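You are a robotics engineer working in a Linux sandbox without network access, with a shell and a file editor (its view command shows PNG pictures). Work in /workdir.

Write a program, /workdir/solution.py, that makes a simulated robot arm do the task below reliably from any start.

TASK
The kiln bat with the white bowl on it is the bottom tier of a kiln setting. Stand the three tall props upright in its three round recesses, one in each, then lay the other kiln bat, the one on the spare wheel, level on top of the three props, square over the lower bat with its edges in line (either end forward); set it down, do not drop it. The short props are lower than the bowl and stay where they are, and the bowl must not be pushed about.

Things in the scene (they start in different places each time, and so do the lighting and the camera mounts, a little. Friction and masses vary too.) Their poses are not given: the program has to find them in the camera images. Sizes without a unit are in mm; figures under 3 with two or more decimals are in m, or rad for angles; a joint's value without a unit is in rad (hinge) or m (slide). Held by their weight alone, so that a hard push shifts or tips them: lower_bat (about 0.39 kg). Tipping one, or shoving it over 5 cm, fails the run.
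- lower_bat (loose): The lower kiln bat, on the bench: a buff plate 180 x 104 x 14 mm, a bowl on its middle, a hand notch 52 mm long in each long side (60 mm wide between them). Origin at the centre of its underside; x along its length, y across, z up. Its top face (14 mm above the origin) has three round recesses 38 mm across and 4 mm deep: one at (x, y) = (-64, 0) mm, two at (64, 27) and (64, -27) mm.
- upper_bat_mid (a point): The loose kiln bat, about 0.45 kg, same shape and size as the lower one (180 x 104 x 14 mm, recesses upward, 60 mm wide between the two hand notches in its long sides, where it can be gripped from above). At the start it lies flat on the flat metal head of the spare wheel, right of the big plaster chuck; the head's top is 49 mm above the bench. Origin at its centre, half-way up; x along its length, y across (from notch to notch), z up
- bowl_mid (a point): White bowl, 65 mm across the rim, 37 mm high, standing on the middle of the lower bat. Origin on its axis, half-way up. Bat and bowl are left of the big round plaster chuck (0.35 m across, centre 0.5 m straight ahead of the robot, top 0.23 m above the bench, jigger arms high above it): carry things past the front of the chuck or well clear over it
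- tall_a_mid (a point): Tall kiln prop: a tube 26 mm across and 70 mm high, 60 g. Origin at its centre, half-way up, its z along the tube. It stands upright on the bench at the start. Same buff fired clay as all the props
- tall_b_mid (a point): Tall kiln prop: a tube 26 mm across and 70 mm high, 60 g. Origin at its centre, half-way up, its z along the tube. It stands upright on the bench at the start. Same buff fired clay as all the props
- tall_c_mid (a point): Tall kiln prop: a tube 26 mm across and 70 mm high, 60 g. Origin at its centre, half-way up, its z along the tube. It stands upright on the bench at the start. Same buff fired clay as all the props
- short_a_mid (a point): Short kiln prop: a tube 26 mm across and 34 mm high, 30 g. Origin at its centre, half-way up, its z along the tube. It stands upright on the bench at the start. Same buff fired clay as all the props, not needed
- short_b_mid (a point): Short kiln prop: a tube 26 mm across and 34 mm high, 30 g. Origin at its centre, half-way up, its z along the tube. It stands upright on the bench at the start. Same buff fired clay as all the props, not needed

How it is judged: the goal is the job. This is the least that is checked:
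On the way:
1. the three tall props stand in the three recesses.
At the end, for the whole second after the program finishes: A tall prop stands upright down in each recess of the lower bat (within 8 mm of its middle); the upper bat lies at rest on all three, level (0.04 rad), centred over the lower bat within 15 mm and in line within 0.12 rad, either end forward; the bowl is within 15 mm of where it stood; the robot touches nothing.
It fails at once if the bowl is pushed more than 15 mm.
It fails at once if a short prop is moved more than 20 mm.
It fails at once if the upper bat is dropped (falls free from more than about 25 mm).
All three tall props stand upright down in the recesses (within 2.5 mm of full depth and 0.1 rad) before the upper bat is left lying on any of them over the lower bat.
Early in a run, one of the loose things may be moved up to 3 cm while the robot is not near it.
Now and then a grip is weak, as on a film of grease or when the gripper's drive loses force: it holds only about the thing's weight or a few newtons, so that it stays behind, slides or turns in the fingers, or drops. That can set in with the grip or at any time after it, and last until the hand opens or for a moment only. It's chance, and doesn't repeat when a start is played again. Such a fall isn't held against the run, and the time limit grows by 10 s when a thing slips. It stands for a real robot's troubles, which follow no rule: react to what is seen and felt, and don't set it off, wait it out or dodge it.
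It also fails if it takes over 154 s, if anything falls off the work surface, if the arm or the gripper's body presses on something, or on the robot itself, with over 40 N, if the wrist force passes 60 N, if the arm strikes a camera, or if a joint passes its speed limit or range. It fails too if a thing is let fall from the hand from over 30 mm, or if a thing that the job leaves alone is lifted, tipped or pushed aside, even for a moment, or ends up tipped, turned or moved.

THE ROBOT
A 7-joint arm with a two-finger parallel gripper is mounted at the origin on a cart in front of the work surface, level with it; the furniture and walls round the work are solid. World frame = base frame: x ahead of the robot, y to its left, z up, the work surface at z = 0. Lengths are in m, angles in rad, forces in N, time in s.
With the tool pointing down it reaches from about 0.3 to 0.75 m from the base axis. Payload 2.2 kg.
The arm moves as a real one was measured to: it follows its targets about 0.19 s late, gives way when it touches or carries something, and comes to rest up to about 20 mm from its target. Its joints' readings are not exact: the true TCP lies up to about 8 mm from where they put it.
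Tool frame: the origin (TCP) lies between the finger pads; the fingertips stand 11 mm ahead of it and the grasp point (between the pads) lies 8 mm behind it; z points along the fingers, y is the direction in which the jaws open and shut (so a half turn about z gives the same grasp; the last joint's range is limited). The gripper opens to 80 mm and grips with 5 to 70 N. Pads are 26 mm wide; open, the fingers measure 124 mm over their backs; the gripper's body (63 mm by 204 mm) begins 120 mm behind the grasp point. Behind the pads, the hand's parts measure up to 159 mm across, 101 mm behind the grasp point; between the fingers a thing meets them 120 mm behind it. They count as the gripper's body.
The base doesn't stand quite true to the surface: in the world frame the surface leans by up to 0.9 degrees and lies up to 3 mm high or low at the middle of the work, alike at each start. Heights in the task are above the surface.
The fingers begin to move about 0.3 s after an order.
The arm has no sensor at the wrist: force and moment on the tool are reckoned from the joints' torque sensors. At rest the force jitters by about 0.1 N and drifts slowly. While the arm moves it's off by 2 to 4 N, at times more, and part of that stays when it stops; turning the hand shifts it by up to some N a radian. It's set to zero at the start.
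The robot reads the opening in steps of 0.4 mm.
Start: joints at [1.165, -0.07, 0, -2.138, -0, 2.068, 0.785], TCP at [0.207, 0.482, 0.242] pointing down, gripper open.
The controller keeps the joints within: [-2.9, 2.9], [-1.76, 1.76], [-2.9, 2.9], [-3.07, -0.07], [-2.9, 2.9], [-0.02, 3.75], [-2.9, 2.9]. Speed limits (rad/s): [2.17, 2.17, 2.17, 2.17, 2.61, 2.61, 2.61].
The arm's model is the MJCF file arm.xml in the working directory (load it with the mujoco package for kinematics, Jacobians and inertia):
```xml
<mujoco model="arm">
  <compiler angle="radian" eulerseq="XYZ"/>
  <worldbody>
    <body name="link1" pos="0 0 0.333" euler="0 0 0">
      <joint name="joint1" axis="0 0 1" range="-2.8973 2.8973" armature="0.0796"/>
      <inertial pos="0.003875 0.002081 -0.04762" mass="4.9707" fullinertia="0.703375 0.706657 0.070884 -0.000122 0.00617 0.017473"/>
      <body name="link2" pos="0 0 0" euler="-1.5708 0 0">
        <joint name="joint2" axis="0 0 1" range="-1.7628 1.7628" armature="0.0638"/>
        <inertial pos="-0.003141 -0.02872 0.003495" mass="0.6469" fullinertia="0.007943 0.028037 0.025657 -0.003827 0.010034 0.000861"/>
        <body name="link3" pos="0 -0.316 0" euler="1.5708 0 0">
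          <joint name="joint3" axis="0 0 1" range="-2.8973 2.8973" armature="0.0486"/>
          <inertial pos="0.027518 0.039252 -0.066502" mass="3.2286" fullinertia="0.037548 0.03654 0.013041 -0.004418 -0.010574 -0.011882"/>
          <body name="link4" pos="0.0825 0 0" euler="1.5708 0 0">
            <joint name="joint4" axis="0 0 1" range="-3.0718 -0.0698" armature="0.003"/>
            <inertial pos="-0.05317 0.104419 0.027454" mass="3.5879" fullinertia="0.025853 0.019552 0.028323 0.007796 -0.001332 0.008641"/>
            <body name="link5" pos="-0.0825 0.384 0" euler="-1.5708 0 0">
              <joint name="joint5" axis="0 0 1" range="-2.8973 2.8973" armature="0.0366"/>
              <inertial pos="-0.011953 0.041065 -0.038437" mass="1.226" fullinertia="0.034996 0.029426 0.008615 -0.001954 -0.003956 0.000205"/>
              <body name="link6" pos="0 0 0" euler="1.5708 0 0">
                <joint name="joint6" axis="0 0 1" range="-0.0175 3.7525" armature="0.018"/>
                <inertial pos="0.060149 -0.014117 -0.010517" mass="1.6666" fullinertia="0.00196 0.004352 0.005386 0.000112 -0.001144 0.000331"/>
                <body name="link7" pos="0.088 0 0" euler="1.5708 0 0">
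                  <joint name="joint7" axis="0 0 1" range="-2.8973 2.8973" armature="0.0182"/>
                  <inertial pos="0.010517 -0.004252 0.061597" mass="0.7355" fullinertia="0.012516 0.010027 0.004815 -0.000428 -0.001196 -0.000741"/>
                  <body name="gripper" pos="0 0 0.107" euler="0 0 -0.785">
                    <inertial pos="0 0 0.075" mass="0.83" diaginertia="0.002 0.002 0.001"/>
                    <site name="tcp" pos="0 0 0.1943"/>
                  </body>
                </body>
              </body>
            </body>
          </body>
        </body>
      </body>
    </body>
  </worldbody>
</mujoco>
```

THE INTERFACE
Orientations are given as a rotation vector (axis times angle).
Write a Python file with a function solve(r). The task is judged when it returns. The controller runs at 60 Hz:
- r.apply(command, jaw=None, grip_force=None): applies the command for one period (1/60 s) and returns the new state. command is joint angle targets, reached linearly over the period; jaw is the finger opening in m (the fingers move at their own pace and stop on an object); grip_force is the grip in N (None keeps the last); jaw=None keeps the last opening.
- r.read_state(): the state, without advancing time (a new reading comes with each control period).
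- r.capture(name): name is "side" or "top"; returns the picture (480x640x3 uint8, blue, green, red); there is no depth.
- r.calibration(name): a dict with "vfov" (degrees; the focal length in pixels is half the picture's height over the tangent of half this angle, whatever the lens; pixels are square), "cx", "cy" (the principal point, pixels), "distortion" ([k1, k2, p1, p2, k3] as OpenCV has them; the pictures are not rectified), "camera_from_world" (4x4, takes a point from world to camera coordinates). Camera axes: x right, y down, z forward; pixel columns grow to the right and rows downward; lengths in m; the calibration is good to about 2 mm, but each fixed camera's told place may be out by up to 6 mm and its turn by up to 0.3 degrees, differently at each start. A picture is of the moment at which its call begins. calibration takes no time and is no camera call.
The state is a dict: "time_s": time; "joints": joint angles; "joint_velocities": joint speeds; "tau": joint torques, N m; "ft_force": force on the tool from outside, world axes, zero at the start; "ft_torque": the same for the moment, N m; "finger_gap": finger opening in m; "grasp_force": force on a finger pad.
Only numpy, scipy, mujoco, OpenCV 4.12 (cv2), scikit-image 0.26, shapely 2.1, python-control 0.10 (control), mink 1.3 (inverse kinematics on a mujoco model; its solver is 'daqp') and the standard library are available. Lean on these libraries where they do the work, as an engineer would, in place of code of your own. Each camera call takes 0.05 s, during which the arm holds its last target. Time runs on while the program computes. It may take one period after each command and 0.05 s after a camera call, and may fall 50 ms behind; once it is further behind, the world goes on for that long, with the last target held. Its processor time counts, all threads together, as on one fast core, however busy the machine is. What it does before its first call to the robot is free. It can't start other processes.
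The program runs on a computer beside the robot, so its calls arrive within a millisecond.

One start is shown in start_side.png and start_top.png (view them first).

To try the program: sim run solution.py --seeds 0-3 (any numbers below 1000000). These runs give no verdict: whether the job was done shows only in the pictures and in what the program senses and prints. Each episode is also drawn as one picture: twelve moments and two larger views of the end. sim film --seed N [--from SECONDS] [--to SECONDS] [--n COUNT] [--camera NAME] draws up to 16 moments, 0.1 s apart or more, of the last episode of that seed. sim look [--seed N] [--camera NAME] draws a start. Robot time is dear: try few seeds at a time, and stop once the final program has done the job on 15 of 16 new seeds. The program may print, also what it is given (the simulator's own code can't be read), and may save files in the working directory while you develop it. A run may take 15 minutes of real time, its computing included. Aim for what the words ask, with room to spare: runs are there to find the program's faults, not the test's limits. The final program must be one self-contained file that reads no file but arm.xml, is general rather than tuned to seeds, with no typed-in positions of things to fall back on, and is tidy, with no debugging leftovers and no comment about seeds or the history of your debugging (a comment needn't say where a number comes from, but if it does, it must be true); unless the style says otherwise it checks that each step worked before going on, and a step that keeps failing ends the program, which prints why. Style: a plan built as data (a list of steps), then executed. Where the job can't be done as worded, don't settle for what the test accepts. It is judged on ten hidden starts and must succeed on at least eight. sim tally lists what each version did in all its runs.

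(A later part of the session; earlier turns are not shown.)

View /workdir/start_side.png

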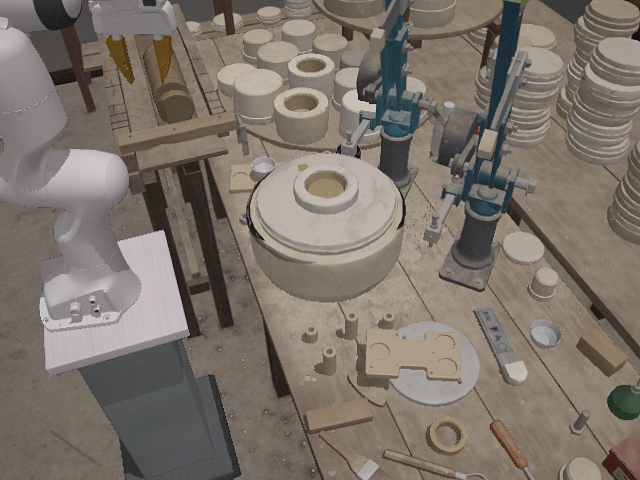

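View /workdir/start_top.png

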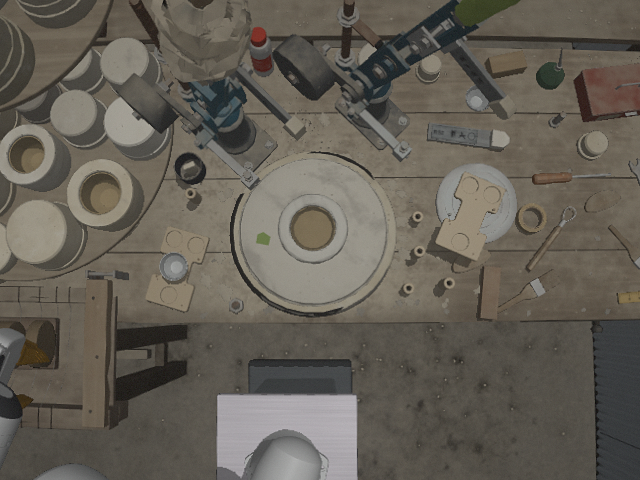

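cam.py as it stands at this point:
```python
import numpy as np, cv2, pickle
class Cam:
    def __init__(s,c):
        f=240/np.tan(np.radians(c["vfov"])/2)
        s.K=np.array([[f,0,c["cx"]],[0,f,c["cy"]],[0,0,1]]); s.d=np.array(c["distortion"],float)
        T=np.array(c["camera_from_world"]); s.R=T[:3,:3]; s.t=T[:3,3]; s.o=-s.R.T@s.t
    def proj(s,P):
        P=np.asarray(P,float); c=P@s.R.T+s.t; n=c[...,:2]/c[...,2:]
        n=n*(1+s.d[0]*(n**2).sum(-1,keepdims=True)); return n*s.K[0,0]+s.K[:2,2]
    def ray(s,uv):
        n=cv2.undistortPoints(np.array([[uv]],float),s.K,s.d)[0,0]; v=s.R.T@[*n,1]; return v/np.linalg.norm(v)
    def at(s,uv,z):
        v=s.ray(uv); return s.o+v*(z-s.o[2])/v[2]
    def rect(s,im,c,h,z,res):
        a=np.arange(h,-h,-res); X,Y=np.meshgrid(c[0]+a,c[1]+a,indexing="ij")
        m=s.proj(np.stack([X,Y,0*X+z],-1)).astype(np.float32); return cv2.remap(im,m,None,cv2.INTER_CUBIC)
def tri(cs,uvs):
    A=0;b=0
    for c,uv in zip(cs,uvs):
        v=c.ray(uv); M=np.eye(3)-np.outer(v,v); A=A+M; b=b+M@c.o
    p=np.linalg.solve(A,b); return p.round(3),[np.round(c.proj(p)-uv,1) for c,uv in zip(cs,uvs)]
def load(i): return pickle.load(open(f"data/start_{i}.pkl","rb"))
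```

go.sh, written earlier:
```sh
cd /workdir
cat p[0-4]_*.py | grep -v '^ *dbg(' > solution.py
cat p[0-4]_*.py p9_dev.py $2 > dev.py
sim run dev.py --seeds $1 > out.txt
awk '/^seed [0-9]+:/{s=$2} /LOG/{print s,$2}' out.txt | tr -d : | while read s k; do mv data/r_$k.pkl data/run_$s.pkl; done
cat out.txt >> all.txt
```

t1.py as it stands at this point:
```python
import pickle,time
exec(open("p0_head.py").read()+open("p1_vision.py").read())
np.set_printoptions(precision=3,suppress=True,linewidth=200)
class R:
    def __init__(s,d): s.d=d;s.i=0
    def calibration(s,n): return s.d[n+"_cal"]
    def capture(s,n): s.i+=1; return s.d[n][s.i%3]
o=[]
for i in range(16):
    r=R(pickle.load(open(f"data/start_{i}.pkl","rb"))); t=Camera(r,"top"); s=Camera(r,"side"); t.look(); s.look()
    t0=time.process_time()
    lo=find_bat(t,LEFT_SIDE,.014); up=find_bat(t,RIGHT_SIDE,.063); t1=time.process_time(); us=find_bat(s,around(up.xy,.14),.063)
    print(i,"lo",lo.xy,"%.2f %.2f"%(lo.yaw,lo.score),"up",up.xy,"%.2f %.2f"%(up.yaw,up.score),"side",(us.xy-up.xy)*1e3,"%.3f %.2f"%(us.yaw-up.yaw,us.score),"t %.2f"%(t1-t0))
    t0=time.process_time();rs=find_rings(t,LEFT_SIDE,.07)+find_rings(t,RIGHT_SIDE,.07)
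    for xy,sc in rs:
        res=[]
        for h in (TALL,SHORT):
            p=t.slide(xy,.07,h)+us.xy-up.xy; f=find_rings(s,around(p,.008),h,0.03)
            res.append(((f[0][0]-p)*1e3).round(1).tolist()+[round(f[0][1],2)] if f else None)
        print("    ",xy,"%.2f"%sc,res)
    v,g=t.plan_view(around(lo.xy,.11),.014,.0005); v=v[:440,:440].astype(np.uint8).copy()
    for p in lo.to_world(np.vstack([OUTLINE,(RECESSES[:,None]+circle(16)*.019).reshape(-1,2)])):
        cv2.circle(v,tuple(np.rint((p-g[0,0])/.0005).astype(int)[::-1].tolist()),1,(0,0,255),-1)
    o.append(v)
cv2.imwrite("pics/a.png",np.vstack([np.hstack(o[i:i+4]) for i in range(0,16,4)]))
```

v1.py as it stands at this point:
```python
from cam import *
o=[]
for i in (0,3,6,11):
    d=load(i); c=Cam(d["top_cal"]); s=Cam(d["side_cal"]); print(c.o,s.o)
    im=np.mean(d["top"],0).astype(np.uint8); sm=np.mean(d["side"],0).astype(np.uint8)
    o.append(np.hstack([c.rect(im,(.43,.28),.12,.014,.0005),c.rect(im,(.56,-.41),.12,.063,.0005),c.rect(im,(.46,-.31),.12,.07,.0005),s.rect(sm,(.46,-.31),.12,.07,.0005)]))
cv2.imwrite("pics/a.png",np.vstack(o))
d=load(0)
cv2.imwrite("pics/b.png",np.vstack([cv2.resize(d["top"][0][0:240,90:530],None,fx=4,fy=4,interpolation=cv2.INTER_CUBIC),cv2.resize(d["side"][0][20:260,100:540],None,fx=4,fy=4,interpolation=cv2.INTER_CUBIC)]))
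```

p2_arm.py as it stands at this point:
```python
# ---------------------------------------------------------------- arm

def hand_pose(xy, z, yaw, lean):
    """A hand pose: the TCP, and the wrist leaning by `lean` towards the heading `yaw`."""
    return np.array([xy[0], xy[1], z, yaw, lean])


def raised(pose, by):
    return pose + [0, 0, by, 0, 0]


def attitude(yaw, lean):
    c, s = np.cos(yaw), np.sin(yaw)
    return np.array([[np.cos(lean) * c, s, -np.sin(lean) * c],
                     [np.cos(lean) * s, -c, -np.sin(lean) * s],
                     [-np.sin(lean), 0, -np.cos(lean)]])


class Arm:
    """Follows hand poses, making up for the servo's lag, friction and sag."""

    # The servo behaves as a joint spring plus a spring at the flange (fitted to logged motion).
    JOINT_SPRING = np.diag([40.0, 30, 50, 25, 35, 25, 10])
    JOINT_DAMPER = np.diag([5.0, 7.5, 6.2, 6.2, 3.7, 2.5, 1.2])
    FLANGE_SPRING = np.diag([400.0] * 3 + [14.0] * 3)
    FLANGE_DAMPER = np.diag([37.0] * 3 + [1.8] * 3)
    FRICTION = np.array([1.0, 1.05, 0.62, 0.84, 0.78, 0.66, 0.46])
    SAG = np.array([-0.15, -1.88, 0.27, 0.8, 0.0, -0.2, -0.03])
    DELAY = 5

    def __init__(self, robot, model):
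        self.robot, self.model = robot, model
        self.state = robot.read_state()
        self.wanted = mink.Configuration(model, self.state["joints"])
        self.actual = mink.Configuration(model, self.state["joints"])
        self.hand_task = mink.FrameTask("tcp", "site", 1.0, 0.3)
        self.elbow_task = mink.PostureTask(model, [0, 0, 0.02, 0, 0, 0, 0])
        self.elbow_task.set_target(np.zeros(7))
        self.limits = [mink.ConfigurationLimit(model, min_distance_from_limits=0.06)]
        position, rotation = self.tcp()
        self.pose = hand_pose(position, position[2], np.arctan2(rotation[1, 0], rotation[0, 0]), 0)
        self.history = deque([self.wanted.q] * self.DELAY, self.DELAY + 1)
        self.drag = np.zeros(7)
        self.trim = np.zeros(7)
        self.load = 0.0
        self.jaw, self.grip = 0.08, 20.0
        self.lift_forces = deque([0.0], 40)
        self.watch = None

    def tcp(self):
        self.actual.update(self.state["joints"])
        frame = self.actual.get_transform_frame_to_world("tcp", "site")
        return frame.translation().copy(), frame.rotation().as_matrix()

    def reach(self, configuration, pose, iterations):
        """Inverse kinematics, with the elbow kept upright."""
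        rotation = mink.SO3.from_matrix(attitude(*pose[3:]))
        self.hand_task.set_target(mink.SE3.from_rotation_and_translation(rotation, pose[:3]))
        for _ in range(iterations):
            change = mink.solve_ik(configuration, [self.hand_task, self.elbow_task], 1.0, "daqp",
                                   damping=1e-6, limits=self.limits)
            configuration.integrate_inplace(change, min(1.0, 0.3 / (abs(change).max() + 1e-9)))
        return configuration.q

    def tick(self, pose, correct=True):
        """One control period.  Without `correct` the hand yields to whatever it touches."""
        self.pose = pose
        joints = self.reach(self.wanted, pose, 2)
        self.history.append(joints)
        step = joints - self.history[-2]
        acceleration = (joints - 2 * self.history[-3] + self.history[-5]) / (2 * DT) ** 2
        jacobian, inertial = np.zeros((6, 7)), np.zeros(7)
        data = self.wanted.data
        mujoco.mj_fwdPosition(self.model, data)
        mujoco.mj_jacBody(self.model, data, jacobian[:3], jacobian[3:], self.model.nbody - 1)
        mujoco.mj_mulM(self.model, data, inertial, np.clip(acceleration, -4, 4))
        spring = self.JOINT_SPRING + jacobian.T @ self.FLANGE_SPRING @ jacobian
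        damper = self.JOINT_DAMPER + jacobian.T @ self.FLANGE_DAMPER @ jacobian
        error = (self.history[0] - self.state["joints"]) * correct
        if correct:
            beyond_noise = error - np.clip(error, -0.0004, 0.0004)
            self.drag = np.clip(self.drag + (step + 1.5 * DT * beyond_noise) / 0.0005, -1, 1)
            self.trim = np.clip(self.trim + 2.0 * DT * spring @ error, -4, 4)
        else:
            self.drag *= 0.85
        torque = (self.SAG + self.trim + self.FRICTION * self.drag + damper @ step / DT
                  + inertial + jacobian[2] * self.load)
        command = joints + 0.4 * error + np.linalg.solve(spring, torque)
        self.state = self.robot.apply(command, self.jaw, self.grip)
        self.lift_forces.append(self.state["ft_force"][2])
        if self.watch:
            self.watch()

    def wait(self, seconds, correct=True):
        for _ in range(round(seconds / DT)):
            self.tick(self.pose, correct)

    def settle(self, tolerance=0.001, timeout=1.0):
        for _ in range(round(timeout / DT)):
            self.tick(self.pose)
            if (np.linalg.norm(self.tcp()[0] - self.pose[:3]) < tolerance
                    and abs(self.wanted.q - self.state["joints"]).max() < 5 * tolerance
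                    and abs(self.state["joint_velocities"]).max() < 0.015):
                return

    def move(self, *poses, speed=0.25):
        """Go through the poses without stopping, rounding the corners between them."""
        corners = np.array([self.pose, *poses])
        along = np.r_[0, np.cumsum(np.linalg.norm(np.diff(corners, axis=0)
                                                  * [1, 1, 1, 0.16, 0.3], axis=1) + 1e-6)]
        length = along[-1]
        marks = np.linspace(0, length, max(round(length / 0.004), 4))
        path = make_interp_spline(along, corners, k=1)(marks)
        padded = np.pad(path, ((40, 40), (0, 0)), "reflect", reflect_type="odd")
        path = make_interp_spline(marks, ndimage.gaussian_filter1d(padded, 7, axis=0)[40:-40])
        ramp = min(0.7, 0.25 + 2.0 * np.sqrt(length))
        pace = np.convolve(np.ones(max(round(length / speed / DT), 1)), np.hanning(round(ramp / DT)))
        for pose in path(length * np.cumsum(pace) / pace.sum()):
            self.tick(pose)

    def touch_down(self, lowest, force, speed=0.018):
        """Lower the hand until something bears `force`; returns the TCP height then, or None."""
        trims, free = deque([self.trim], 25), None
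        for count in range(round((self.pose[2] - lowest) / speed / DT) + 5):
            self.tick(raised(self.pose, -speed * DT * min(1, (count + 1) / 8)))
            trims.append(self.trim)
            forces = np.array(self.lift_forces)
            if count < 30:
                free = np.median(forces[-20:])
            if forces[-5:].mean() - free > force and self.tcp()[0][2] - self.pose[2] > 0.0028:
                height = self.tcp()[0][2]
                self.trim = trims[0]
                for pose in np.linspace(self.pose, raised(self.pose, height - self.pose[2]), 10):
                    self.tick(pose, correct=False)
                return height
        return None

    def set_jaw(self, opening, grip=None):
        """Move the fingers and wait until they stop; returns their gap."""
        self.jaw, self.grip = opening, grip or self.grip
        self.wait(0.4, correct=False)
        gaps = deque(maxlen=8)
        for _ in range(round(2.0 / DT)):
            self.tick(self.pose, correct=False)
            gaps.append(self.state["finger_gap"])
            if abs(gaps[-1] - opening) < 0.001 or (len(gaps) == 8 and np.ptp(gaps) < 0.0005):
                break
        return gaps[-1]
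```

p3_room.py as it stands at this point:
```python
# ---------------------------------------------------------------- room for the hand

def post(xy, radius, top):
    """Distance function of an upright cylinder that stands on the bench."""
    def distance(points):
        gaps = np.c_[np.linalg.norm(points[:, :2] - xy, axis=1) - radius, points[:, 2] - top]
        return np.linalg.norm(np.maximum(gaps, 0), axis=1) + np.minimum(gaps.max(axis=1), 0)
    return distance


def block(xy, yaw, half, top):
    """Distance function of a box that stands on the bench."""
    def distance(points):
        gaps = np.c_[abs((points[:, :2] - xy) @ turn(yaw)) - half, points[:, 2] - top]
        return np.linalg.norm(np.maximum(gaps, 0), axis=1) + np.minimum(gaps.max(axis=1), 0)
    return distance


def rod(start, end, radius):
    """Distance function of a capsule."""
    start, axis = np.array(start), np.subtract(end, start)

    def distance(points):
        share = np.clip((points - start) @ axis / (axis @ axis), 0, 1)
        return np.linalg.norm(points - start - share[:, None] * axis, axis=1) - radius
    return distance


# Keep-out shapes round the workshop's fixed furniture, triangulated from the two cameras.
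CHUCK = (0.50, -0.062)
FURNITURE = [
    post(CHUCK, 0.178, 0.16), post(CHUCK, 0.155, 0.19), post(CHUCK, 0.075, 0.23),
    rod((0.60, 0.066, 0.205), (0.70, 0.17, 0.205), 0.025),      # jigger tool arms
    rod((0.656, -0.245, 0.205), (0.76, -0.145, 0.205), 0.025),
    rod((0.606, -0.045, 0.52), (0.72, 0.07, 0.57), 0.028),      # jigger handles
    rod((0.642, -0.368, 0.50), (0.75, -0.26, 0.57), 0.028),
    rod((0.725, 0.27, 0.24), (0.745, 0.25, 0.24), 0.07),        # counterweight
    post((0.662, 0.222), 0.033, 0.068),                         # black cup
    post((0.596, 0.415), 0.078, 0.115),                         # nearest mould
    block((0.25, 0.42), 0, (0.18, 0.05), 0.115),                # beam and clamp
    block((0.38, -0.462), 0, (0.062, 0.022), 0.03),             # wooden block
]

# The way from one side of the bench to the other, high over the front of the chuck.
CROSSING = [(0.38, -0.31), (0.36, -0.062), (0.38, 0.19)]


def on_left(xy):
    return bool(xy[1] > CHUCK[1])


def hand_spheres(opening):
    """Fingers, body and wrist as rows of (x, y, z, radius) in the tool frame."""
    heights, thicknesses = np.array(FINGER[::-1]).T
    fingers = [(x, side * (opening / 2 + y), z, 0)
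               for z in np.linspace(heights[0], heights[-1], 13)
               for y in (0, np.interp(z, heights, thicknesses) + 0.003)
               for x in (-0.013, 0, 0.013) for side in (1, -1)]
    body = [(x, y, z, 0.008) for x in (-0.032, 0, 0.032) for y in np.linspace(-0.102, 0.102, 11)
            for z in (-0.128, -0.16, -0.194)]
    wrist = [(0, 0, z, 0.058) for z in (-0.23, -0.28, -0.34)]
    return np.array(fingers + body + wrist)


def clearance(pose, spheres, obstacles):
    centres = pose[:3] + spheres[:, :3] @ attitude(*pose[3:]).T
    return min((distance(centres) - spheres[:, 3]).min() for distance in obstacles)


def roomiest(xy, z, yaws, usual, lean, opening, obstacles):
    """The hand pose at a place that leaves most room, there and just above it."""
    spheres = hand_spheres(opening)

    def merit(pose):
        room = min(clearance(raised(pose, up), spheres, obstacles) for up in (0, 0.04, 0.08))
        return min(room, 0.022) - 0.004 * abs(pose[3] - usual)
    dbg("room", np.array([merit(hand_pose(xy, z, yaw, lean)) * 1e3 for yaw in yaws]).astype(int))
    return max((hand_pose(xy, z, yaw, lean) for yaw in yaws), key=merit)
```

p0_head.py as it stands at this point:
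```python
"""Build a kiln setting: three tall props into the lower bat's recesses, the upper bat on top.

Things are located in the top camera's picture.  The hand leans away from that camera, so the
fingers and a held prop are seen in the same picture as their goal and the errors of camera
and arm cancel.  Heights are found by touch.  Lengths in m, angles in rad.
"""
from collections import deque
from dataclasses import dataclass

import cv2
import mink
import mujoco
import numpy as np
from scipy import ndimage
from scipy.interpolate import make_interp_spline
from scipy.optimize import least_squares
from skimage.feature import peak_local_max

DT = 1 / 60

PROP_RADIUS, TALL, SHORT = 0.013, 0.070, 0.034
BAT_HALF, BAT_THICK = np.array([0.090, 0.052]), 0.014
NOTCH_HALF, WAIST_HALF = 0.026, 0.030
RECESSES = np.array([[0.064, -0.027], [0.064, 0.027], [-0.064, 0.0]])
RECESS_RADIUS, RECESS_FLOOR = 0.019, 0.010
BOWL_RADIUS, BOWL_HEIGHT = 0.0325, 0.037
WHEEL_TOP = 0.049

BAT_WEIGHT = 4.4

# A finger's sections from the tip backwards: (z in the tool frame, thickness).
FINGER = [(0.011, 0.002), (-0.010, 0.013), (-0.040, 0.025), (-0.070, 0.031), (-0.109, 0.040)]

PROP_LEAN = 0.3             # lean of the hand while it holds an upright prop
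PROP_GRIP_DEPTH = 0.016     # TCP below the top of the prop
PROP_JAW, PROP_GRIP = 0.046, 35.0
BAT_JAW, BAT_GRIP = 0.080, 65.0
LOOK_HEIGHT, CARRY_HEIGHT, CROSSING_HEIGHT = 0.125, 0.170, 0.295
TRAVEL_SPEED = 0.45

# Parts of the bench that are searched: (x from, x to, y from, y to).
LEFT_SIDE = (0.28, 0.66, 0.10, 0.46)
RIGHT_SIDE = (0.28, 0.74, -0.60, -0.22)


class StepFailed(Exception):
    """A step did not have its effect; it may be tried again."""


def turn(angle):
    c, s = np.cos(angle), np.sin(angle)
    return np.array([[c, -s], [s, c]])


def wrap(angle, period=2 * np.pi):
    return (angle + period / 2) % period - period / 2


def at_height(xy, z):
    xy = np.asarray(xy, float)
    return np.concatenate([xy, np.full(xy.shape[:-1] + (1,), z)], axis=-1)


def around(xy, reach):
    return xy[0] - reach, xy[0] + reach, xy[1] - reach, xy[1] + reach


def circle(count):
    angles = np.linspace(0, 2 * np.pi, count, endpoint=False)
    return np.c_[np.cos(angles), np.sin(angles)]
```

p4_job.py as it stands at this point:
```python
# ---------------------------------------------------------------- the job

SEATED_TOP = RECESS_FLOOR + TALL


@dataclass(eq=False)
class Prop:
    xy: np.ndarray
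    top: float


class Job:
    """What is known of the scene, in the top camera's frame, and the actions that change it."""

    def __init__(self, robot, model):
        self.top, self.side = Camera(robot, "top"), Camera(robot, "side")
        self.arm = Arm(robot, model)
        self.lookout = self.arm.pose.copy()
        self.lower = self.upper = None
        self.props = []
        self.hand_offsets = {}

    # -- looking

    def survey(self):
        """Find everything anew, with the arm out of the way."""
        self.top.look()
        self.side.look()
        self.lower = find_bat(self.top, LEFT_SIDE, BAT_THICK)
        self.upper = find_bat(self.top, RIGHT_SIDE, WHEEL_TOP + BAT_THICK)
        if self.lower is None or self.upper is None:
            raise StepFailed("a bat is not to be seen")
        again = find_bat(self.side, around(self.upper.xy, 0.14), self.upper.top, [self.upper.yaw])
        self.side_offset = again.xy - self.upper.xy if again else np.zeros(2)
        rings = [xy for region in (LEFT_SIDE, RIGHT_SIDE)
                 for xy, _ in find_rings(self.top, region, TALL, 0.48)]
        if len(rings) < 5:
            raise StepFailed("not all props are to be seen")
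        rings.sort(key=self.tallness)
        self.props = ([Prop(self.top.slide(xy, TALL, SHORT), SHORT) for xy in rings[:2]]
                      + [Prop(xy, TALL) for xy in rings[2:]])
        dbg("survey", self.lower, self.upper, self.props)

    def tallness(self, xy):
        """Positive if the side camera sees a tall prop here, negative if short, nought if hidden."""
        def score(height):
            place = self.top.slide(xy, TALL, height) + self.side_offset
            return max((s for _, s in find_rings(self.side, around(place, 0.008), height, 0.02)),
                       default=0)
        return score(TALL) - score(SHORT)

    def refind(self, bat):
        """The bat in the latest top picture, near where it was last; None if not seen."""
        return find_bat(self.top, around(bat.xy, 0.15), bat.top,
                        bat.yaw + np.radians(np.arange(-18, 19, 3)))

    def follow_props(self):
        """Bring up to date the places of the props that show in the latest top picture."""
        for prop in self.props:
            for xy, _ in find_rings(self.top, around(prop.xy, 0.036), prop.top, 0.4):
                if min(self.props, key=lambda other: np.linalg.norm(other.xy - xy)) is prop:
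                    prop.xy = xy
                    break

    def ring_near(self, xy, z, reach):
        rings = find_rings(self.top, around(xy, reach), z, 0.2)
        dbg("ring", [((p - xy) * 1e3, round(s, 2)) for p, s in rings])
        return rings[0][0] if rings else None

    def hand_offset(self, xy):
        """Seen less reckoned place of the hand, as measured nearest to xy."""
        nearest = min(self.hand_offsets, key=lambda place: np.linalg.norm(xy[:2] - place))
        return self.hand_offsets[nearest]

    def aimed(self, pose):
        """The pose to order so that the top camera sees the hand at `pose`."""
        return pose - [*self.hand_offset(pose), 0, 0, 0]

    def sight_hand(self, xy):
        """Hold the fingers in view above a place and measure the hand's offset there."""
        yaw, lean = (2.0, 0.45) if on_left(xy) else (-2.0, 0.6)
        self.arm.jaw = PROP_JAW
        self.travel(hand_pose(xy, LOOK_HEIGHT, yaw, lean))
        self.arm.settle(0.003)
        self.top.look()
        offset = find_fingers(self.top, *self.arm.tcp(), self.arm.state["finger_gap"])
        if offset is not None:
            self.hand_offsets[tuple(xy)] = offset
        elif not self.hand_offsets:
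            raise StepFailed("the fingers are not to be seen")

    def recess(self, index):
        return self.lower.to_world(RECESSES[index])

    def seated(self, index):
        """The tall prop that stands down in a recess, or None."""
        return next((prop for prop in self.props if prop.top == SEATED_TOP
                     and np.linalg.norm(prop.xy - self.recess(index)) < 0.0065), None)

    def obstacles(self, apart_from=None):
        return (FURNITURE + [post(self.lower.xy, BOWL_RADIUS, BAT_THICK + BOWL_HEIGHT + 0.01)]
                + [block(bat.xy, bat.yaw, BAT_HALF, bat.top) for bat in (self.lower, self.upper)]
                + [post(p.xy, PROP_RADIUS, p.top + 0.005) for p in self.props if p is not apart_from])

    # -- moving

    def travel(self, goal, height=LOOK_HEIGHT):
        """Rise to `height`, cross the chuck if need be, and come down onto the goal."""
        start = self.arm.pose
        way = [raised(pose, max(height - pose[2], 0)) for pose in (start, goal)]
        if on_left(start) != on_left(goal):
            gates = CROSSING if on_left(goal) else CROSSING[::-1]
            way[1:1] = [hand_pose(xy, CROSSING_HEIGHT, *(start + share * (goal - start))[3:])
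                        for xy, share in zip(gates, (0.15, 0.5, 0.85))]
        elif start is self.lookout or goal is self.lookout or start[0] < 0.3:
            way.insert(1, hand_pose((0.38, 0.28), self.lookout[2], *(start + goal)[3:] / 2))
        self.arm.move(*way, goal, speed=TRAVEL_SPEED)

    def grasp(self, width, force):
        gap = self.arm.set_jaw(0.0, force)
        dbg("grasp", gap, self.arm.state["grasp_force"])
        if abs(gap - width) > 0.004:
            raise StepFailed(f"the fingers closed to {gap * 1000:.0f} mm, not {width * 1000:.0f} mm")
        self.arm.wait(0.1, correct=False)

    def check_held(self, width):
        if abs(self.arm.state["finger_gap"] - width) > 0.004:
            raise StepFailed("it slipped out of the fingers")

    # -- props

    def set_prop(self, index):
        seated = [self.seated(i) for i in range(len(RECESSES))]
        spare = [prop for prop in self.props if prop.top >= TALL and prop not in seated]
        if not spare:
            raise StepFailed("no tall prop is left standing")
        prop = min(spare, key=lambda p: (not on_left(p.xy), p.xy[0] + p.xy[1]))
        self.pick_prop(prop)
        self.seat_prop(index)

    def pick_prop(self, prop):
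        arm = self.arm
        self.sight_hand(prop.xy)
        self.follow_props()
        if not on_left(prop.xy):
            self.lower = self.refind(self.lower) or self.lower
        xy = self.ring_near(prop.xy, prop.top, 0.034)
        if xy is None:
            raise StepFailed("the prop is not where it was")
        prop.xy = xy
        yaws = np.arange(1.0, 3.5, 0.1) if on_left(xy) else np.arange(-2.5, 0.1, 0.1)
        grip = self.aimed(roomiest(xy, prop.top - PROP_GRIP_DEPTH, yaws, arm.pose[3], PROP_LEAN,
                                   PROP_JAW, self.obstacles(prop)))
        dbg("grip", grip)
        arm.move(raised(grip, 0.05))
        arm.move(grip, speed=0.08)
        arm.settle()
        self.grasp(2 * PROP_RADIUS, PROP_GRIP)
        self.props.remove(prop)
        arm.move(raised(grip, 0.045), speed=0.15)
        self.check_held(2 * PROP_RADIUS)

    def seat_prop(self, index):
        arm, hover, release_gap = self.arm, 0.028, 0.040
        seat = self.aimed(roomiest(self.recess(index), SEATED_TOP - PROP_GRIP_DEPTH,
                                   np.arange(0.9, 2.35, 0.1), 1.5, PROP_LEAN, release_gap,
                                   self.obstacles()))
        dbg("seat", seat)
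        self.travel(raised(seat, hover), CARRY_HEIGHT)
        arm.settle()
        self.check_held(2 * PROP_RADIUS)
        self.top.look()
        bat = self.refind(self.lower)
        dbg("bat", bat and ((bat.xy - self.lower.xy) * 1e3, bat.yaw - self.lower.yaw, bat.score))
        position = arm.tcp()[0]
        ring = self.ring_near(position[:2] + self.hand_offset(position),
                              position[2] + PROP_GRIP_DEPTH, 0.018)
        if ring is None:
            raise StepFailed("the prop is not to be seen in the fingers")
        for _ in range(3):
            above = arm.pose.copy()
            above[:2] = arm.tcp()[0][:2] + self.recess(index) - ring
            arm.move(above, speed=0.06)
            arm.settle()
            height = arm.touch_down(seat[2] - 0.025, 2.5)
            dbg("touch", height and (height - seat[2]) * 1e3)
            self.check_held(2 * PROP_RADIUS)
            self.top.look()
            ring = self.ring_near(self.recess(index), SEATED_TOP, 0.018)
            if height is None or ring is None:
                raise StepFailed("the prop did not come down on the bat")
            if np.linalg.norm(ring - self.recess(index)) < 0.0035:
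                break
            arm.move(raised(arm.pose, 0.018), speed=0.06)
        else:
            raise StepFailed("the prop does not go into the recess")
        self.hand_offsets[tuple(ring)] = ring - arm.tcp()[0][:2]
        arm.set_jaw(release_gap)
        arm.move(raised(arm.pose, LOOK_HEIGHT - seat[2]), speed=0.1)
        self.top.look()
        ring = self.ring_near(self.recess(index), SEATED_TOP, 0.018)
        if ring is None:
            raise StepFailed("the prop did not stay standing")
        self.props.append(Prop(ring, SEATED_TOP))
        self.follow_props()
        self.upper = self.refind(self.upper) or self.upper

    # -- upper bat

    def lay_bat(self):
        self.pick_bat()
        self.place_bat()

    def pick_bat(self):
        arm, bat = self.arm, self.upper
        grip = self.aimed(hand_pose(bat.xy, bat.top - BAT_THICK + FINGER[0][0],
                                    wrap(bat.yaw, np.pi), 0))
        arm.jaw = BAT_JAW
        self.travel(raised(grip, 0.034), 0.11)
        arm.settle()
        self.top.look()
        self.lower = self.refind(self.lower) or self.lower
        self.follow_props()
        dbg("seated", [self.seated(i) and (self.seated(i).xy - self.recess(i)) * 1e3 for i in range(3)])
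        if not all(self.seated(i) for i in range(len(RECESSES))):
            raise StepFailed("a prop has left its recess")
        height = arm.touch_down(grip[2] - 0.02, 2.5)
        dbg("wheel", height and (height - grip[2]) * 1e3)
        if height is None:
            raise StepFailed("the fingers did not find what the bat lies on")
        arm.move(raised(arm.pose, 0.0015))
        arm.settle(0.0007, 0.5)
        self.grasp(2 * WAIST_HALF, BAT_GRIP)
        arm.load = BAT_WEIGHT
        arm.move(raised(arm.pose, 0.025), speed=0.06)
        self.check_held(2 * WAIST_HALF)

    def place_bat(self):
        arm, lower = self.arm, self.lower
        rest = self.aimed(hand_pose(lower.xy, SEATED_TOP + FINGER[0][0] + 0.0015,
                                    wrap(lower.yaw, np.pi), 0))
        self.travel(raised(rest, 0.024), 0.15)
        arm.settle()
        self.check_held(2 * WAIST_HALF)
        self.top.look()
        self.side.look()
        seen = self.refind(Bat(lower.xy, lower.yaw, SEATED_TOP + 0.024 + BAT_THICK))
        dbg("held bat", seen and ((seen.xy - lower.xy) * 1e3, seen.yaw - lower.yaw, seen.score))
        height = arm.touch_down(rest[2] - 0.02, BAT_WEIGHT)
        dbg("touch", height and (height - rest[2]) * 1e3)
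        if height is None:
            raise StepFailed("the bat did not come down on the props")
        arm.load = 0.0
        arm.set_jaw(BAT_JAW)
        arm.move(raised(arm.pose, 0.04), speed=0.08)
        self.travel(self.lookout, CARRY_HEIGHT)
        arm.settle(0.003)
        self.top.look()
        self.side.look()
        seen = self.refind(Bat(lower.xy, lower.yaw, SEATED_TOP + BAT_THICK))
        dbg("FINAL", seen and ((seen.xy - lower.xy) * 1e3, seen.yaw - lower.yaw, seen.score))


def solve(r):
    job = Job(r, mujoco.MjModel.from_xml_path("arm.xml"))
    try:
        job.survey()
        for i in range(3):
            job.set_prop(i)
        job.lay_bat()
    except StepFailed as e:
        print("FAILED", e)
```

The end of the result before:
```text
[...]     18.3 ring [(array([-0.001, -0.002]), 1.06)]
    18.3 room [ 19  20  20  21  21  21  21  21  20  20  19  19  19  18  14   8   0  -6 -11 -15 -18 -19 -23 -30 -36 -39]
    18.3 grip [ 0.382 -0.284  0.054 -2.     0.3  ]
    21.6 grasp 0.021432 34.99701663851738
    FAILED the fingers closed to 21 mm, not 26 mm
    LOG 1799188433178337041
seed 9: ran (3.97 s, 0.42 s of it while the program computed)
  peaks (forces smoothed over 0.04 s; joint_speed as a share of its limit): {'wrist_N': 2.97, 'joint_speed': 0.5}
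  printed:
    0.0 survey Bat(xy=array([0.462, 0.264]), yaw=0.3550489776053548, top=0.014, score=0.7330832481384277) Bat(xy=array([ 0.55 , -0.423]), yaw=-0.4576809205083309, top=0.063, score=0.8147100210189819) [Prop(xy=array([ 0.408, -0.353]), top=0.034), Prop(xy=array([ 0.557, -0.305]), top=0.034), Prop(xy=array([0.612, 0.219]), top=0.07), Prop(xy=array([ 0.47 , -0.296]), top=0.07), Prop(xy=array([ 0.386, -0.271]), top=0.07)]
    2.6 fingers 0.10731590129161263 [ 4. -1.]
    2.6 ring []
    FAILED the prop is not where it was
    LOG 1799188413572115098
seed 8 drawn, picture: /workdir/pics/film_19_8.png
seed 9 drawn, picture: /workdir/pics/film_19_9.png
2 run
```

```bash
cd /workdir; cat > show.py <<'E'
import sys,pickle
exec("".join(open(f).read() for f in("p0_head.py","p1_vision.py")))
import matplotlib; matplotlib.use("Agg"); import matplotlib.pyplot as plt
M=mujoco.MjModel.from_xml_path("arm.xml"); D=mujoco.MjData(M)
def fk(q): D.qpos[:]=q; mujoco.mj_kinematics(M,D); return D.site_xpos[0].copy()
o=[]
for sd in sys.argv[1].split(",")[::-1]:
    L,P,E,cal=pickle.load(open(f"data/run_{sd}.pkl","rb"))
    class R:
        def calibration(s,n): return cal[n]
    t0,t1=(float(x) for x in (sys.argv[2:4] or (0,999)))
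    for t,n,im,k in P:
        if k==0 or not t0<=t<=t1: continue
        u=np.clip(Camera(R(),n).project(fk(L[k-1]["joints"])).astype(int),60,[580,420]); v=cv2.resize(im[u[1]-60:u[1]+60,u[0]-60:u[0]+60],None,fx=3,fy=3,interpolation=cv2.INTER_CUBIC)
        cv2.putText(v,f"{sd} {t:.1f}",(5,20),0,.7,(0,255,255),2); o.append(v)
if o:
    while len(o)%5:o.append(0*o[0])
    cv2.imwrite("pics/b.png",np.vstack([np.hstack(o[i:i+5]) for i in range(0,len(o),5)]))
L=[l for l in L if t0<=l["time_s"]<=t1]
g=lambda k:np.array([l[k] for l in L]); t=g("time_s"); X=np.array([fk(q) for q in g("joints")])
f,a=plt.subplots(5,1,figsize=(16,10),sharex=True)
a[0].plot(t,X[:,2]);a[1].plot(t,g("joint_velocities"));a[1].legend(range(1,8));a[2].plot(t,g("ft_force"));a[3].plot(t,g("finger_gap"));a[4].plot(t,g("grasp_force"))
for x in a:x.grid()
plt.tight_layout();plt.savefig("pics/a.png")
E
python show.py 8,9
```

View /workdir/pics/a.png

View /workdir/pics/b.png

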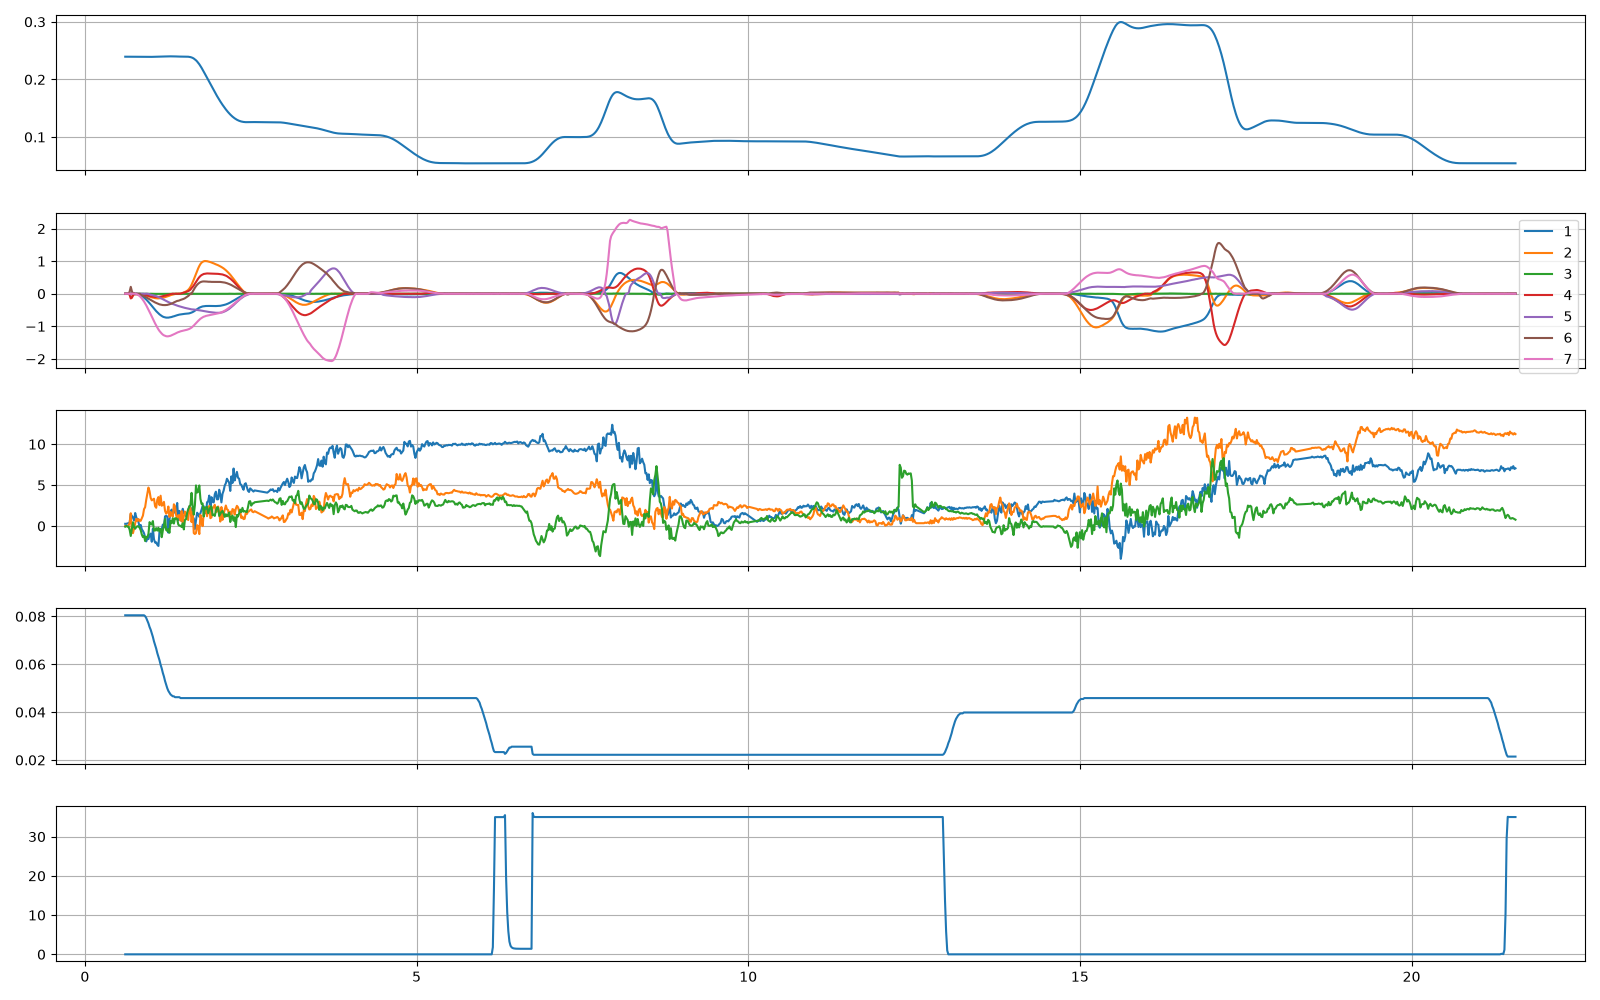

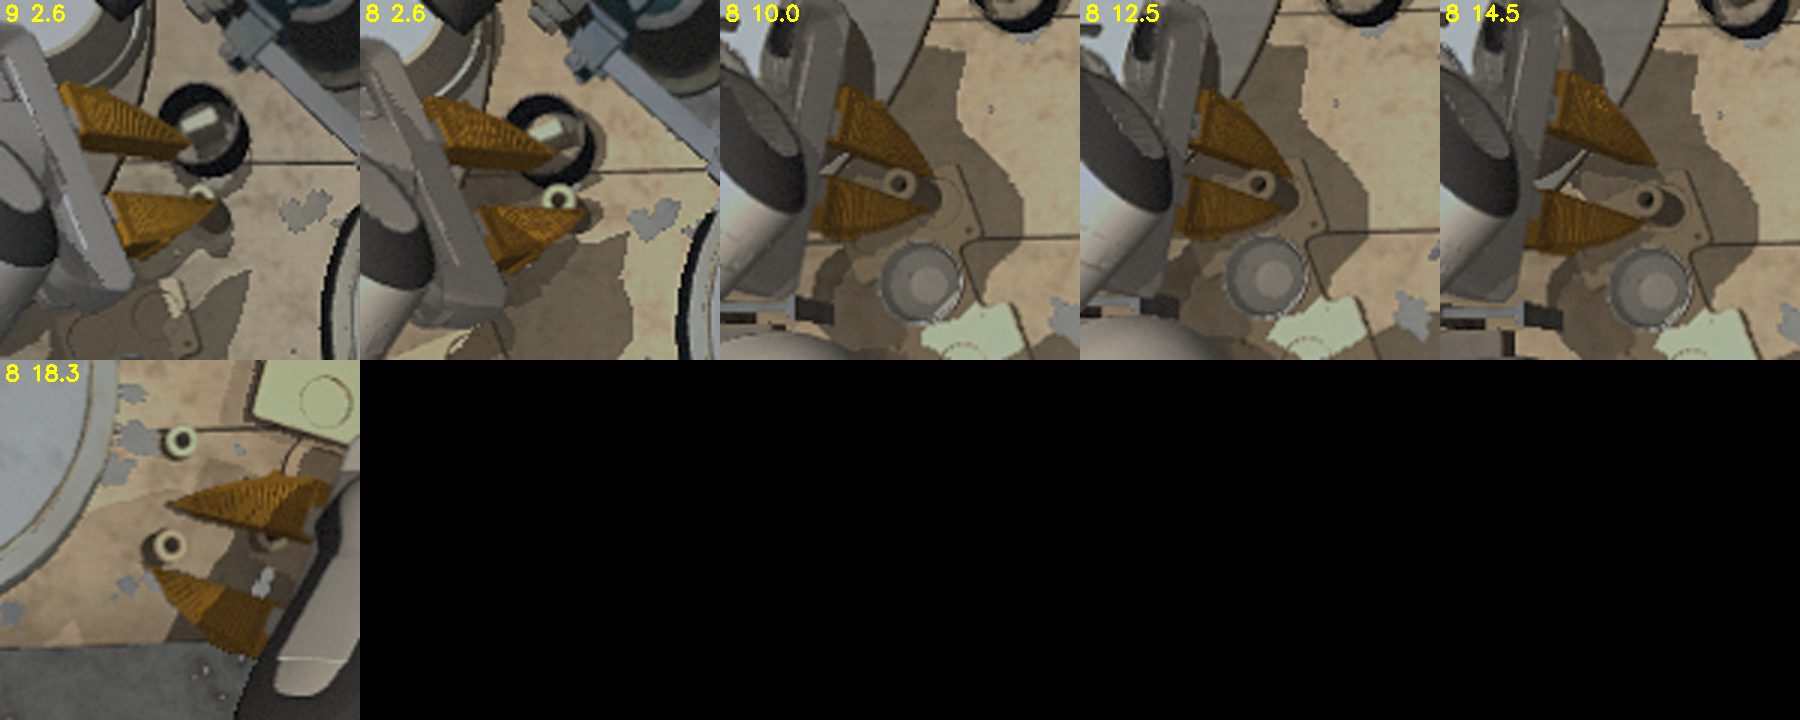

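```bash
cd /workdir; python - <<'E'
from cam import *
d=load(0); c=Cam(d["top_cal"]); T=lambda x,y:np.array([90+x/4-.375,y/4-.375])
print([c.at(T(*p),.235).round(3) for p in[(130,335),(205,270),(380,445),(303,510)]],[c.at(T(*p),.063).round(3) for p in[(357,655),(418,593),(418,715),(478,655)]])
def sub(f,a,b):
    s=open(f).read(); assert a in s,a; open(f,"w").write(s.replace(a,b))
s=open("p2_arm.py").read(); i=s.index("    def move("); j=s.index("    def touch_down")
s=s[:i]+'''    def move(self, *poses, speed=0.25, acceleration=0.9):
        """Go through the poses without stopping, rounding the corners and slowing for them."""
        scale = np.array([1, 1, 1, 0.25, 0.35])
        corners = np.array([self.pose, *poses]) * scale
        along = np.r_[0, np.cumsum(np.linalg.norm(np.diff(corners, axis=0), axis=1) + 1e-6)]
        marks, step = np.linspace(0, along[-1], max(round(along[-1] / 0.004), 9), retstep=True)
        path = np.pad(make_interp_spline(along, corners, k=1)(marks), ((30, 30), (0, 0)),
                      "reflect", reflect_type="odd")
        path = ndimage.gaussian_filter1d(path, 6, axis=0)[30:-30]
        bend = np.linalg.norm(np.diff(path, 2, axis=0), axis=1) / step ** 2
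        allowed = np.r_[0, np.minimum(speed ** 2, acceleration / (bend + 1e-6)), 0]
        pace = np.sqrt((allowed + 2 * acceleration * abs(marks[:, None] - marks)).min(axis=1))
        times = np.r_[0, np.cumsum(2 * step / (pace[1:] + pace[:-1]))]
        progress = np.interp(np.arange(-0.1, times[-1] + 0.1, DT), times, marks)
        progress = ndimage.gaussian_filter1d(progress, 3, mode="nearest")
        for pose in make_interp_spline(marks, path / scale)(np.r_[progress, marks[-1]]):
            self.tick(pose)

'''+s[j:]
open("p2_arm.py","w").write(s)
sub("p3_room.py","rod((0.725, 0.27, 0.24), (0.745, 0.25, 0.24), 0.07),  ","rod((0.742, 0.28, 0.23), (0.742, 0.28, 0.24), 0.066), ")
sub("p0_head.py","TRAVEL_SPEED = 0.45","TRAVEL_SPEED = 0.42")
sub("p4_job.py",'''        yaw, lean = (2.0, 0.45) if on_left(xy) else (-2.0, 0.6)
''','''        yaw, lean = (2.6, 0.5) if on_left(xy) else (-2.0, 0.6)
        beside = xy + turn(yaw) @ [0.04, 0]
''')
sub("p4_job.py","hand_pose(xy, LOOK_HEIGHT, yaw","hand_pose(beside, LOOK_HEIGHT, yaw")
sub("p4_job.py","abs(gap - width) > 0.004","not width - 0.011 < gap < width + 0.003")
sub("p4_job.py",'abs(self.arm.state["finger_gap"] - width) > 0.004','self.arm.state["finger_gap"] < width - 0.014')
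sub("p0_head.py","0.046, 35.0","0.046, 25.0")
sub("p0_head.py","0.080, 65.0","0.080, 50.0")
E
bash go.sh 8-11; grep -v survey out.txt
```

```text
[array([0.79 , 0.334, 0.235]), array([0.825, 0.298, 0.235]), array([0.73 , 0.204, 0.235]), array([0.697, 0.241, 0.235])] [array([0.667, 0.253, 0.063]), array([0.702, 0.219, 0.063]), array([0.632, 0.217, 0.063]), array([0.666, 0.184, 0.063])]
seed 8: ran (64.89 s, 0.72 s of it while the program computed)
  peaks (forces smoothed over 0.04 s; joint_speed as a share of its limit): {'wrist_N': 7.27, 'joint_speed': 0.8}
  printed:
    2.9 fingers 0.17102822462403694 [-3. -5.]
    2.9 ring [(array([0.001, 0.   ]), 1.24)]
    2.9 room [-35 -43 -50 -60 -64 -56 -47 -41 -35 -31 -29 -28 -23 -17 -14 -13 -11 -10  -8  -5  -3  -3  -9 -15 -21]
    2.9 grip [0.616 0.211 0.054 3.1   0.3  ]
    5.8 grasp 0.023312 24.9842731654644
    6.6 room [5 5 5 6 6 7 7 6 5 3 2 2 2 3 5]
    6.6 seat [0.505 0.29  0.064 1.4   0.3  ]
    10.0 bat (array([0.27 , 0.448]), -0.00014969537502768082, 0.5272808074951172)
    10.0 ring [(array([-0.007,  2.738]), 0.69)]
    12.4 touch 0.06232457351970644
    12.4 ring [(array([0.189, 0.122]), 0.7)]
    14.0 ring [(array([-1.864, -2.472]), 0.86)]
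    18.1 fingers 0.11788247783532303 [-1.  1.]
    18.1 ring [(array([ 0.002, -0.001]), 1.06)]
    18.1 room [ 19  20  20  21  21  21  21  21  20  20  19  19  19  18  14   8   0  -6 -11 -15 -18 -19 -23 -30 -36 -39]
    18.1 grip [ 0.382 -0.285  0.054 -2.     0.3  ]
    20.9 grasp 0.023312 24.99719873070717
    21.7 room [ 8 10 11  9  6  3  2  1  0  0  2  4  5  4  3]
    21.7 seat [0.486 0.338 0.064 1.1   0.3  ]
    26.2 bat (array([-0.197,  0.535]), 0.0015600942013229147, 0.5721760392189026)
    26.2 ring [(array([-1.985, -4.792]), 0.75)]
    28.2 touch 8.500609580505387
    28.2 ring [(array([2.113, 2.229]), 0.71)]
    29.8 ring [(array([-0.262,  1.701]), 0.82)]
    33.8 fingers 0.08059782671505178 [-3. -1.]
    33.8 ring [(array([-0.001,  0.001]), 1.11)]
    33.8 room [ -3   3  12  18  21  21  21  21  19  10   1  -6 -15 -23 -31 -38 -44 -48 -49 -48 -45 -41 -37 -32 -27 -22]
    33.8 grip [ 0.565 -0.299  0.054 -2.     0.3  ]
    36.6 grasp 0.023312 24.997852742671967
    37.4 room [ 8  5  3  1  0  0  0 -1 -1  0  0  0  0  0  0]
    37.4 seat [0.376 0.267 0.064 0.9   0.3  ]
    41.6 bat (array([0.287, 0.231]), -0.004313036243874635, 0.4707178473472595)
    41.6 ring [(array([-0.43 , -1.645]), 0.84)]
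    44.2 touch 3.152300396507518
    44.2 ring [(array([-0.023,  1.191]), 0.84)]
    45.8 ring [(array([-2.608,  0.496]), 0.8)]
    49.5 seated [array([-1.671, -2.632]), array([-0.012,  1.653]), array([-2.652,  0.537])]
    51.9 wheel -0.2948551572889424
    53.4 grasp 0.057527999999999996 49.97627802538318
    58.1 held bat (array([1.615, 3.52 ]), -3.093568510636524, 0.40000319480895996)
    60.0 touch 3.577140855401173
    63.3 FINAL (array([4.389, 1.079]), 0.0022991388901624776, 0.8508564233779907)
    LOG 1799188619862975789
seed 9: ran (68.28 s, 0.75 s of it while the program computed)
  peaks (forces smoothed over 0.04 s; joint_speed as a share of its limit): {'wrist_N': 6.9, 'joint_speed': 0.77}
  printed:
    2.9 fingers 0.18191506778492647 [ 4. -1.]
    2.9 ring [(array([-0.002, -0.001]), 1.48)]
    2.9 room [-45 -53 -62 -69 -62 -53 -48 -41 -37 -34 -33 -29 -23 -14 -12 -10  -7  -5  -3  -1   1   0  -2  -7 -14]
    2.9 grip [0.608 0.219 0.054 3.    0.3  ]
    5.7 grasp 0.023687999999999997 24.980734884738922
    6.5 room [0 0 4 6 6 6 7 6 4 3 2 2 3 4 5]
    6.5 seat [0.528 0.262 0.064 1.5   0.3  ]
    9.8 bat (array([-0.029,  0.03 ]), -0.0014810840387061153, 0.5120960474014282)
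    9.8 ring [(array([0.573, 3.047]), 0.61)]
    12.2 touch -0.0034114354906245037
    12.2 ring [(array([0.527, 0.232]), 0.59)]
    13.8 ring [(array([-1.305, -1.244]), 0.82)]
    17.9 fingers 0.1307338853510154 [6. 5.]
    17.9 ring [(array([-0.001, -0.003]), 1.34)]
    17.9 room [ 19  20  20  21  18  16  15  14  14  11  10   7   5   4   3  -5 -13 -17 -17 -20 -27 -28 -37 -38 -38 -39]
    17.9 grip [ 0.38  -0.276  0.054 -2.2    0.3  ]
    21.0 grasp 0.023312 24.997891187667847
    21.8 room [ 7  9 12 13 11  9  5  1  0 -1 -3 -3 -3 -1  0]
    21.8 seat [0.508 0.309 0.064 1.2   0.3  ]
    26.4 bat (array([-0.047,  0.154]), 0.0007904951106626479, 0.6420389413833618)
    26.4 ring [(array([-1.908, -5.073]), 0.71)]
    29.0 touch 8.791562313109791
    29.0 ring [(array([1.44 , 3.301]), 0.8)]
    32.0 touch 8.699735850270201
    32.0 ring [(array([ 1.366, -1.018]), 0.75)]
    33.6 ring [(array([-1.119, -1.674]), 0.78)]
    37.5 fingers 0.1333133511229432 [6. 4.]
    37.5 ring [(array([-0.002,  0.001]), 1.34)]
    37.5 room [  7  10  13  15  18  21  21  21  20  20  18  15  12  10   7   4  -4 -14 -17 -17 -20 -28 -28 -34 -38 -39]
    37.5 grip [ 0.451 -0.281  0.054 -1.9    0.3  ]
    40.4 grasp 0.023312 24.999434798955917
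    41.2 room [ 7  5  3  1  0  0 -1 -1 -1  0  0  0  0  0  0]
    41.2 seat [0.398 0.239 0.064 0.9   0.3  ]
    45.1 bat (array([-3.947, -1.339]), -0.0015822253715519485, 0.4097369313240051)
    45.1 ring [(array([-0.826, -2.746]), 0.57)]
    47.5 touch 4.642139280837565
    47.5 ring [(array([1.088, 0.201]), 0.58)]
    49.1 ring [(array([-0.834, -0.262]), 0.85)]
    52.8 seated [array([-1.076, -1.187]), array([-0.716, -1.559]), array([-0.78, -0.31])]
    55.2 wheel -0.3350321939781242
    56.6 grasp 0.057527999999999996 49.98076593474252
    61.4 held bat (array([5.965, 3.557]), -3.137446735009836, 0.36631089448928833)
    63.3 touch 3.4984689678641545
    66.7 FINAL (array([6.413, 2.09 ]), 0.0020491917440833007, 0.8574528694152832)
    LOG 1799188623347672831
seed 10: ran (4.24 s, 0.38 s of it while the program computed)
  peaks (forces smoothed over 0.04 s; joint_speed as a share of its limit): {'wrist_N': 1.95, 'joint_speed': 0.52}
  printed:
    2.8 fingers 0.4845292068925758 [-3. -1.]
    FAILED the fingers are not to be seen
    LOG 1799188550369039583
seed 11: ran (69.94 s, 0.69 s of it while the program computed)
  peaks (forces smoothed over 0.04 s; joint_speed as a share of its limit): {'wrist_N': 7.23, 'joint_speed': 0.72}
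  printed:
    2.8 fingers 0.19144499636054085 [-11.  -5.]
    2.8 ring [(array([-0.001,  0.007]), 1.33)]
    2.8 room [-28 -27 -32 -41 -49 -51 -46 -37 -30 -24 -19 -17 -15 -11  -6  -6  -6  -5  -4  -2  -5 -11 -18 -23 -24]
    2.8 grip [0.622 0.191 0.054 2.9   0.3  ]
    6.6 grasp 0.023312 24.971929639577866
    7.4 room [ 2  2  2  3  5  6  9 10 12 15 17 18 19 19 18]
    7.4 seat [0.472 0.22  0.064 2.1   0.3  ]
    10.3 bat (array([-2.737, -0.081]), 3.165959739909296, 0.32276982069015503)
    10.3 ring [(array([0.706, 0.51 ]), 0.35)]
    12.8 touch -1.8755354752712783
    12.8 ring [(array([ 0.994, -0.552]), 0.41)]
    14.3 ring [(array([ 0.166, -2.366]), 0.54)]
    18.6 fingers 0.12996300267154107 [-8.  2.]
    18.6 ring [(array([ 0.   , -0.001]), 1.14)]
    18.6 room [ 19  20  20  21  21  21  21  21  20  19  17  15  15  17  14   5  -2  -9 -14 -17 -18 -22 -26 -33 -38 -39]
    18.6 grip [ 0.389 -0.283  0.054 -2.     0.3  ]
    21.4 grasp 0.023312 24.9981889128685
    22.2 room [5 5 5 6 7 6 7 6 4 3 2 2 3 4 3]
    22.2 seat [0.496 0.269 0.064 1.3   0.3  ]
    26.8 bat (array([-0.165, -0.004]), 0.001108369863673131, 0.503854513168335)
    26.8 ring [(array([-2.708, -1.087]), 0.53)]
    28.6 touch 10.480405966235978
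    28.6 ring [(array([1.408, 2.804]), 0.48)]
    30.2 ring [(array([-0.298,  2.115]), 1.15)]
    34.2 fingers 0.14426358709138434 [-8.  2.]
    34.2 ring [(array([0.002, 0.001]), 1.21)]
    34.2 room [  9  11  14  17  20  21  21  21  20  20  19  19  19  18  18  17  15  10   1  -6 -14 -18 -19 -21 -28 -29]
    34.2 grip [ 0.469 -0.304  0.054 -2.     0.3  ]
    37.1 grasp 0.022184 24.999608919024467
    37.9 room [-2  0  0  1  2  3  2  1  1  1  1  2  4  6  8]
    37.9 seat [0.372 0.301 0.064 2.3   0.3  ]
    43.5 bat (array([-0.186, -0.114]), 0.004002353887017307, 0.44328683614730835)
    43.5 ring [(array([ 2.047, -3.099]), 0.22)]
    45.8 touch 5.233933465271651
    45.8 ring [(array([2.242, 3.006]), 0.24)]
    48.5 touch 5.240772754921686
    48.5 ring [(array([-1.86, -0.53]), 0.34)]
    50.1 ring [(array([-3.067, -2.279]), 0.51)]
    54.0 seated [array([-0.029, -2.684]), array([-0.337,  1.863]), array([-3.546, -2.382])]
    56.4 wheel -0.27162488221887937
    57.9 grasp 0.055647999999999996 50.00453822935086
    62.8 held bat (array([2.171, 0.994]), -0.042611820510593756, 0.32440656423568726)
    64.7 touch 3.2837518863533255
    68.4 FINAL (array([3.597, 0.791]), 0.0013115673927626137, 0.8396764993667603)
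    LOG 1799188621286282287
seed 8 drawn, picture: /workdir/pics/film_23_8.png
seed 9 drawn, picture: /workdir/pics/film_23_9.png
seed 10 drawn, picture: /workdir/pics/film_23_10.png
seed 11 drawn, picture: /workdir/pics/film_23_11.png
4 run
```

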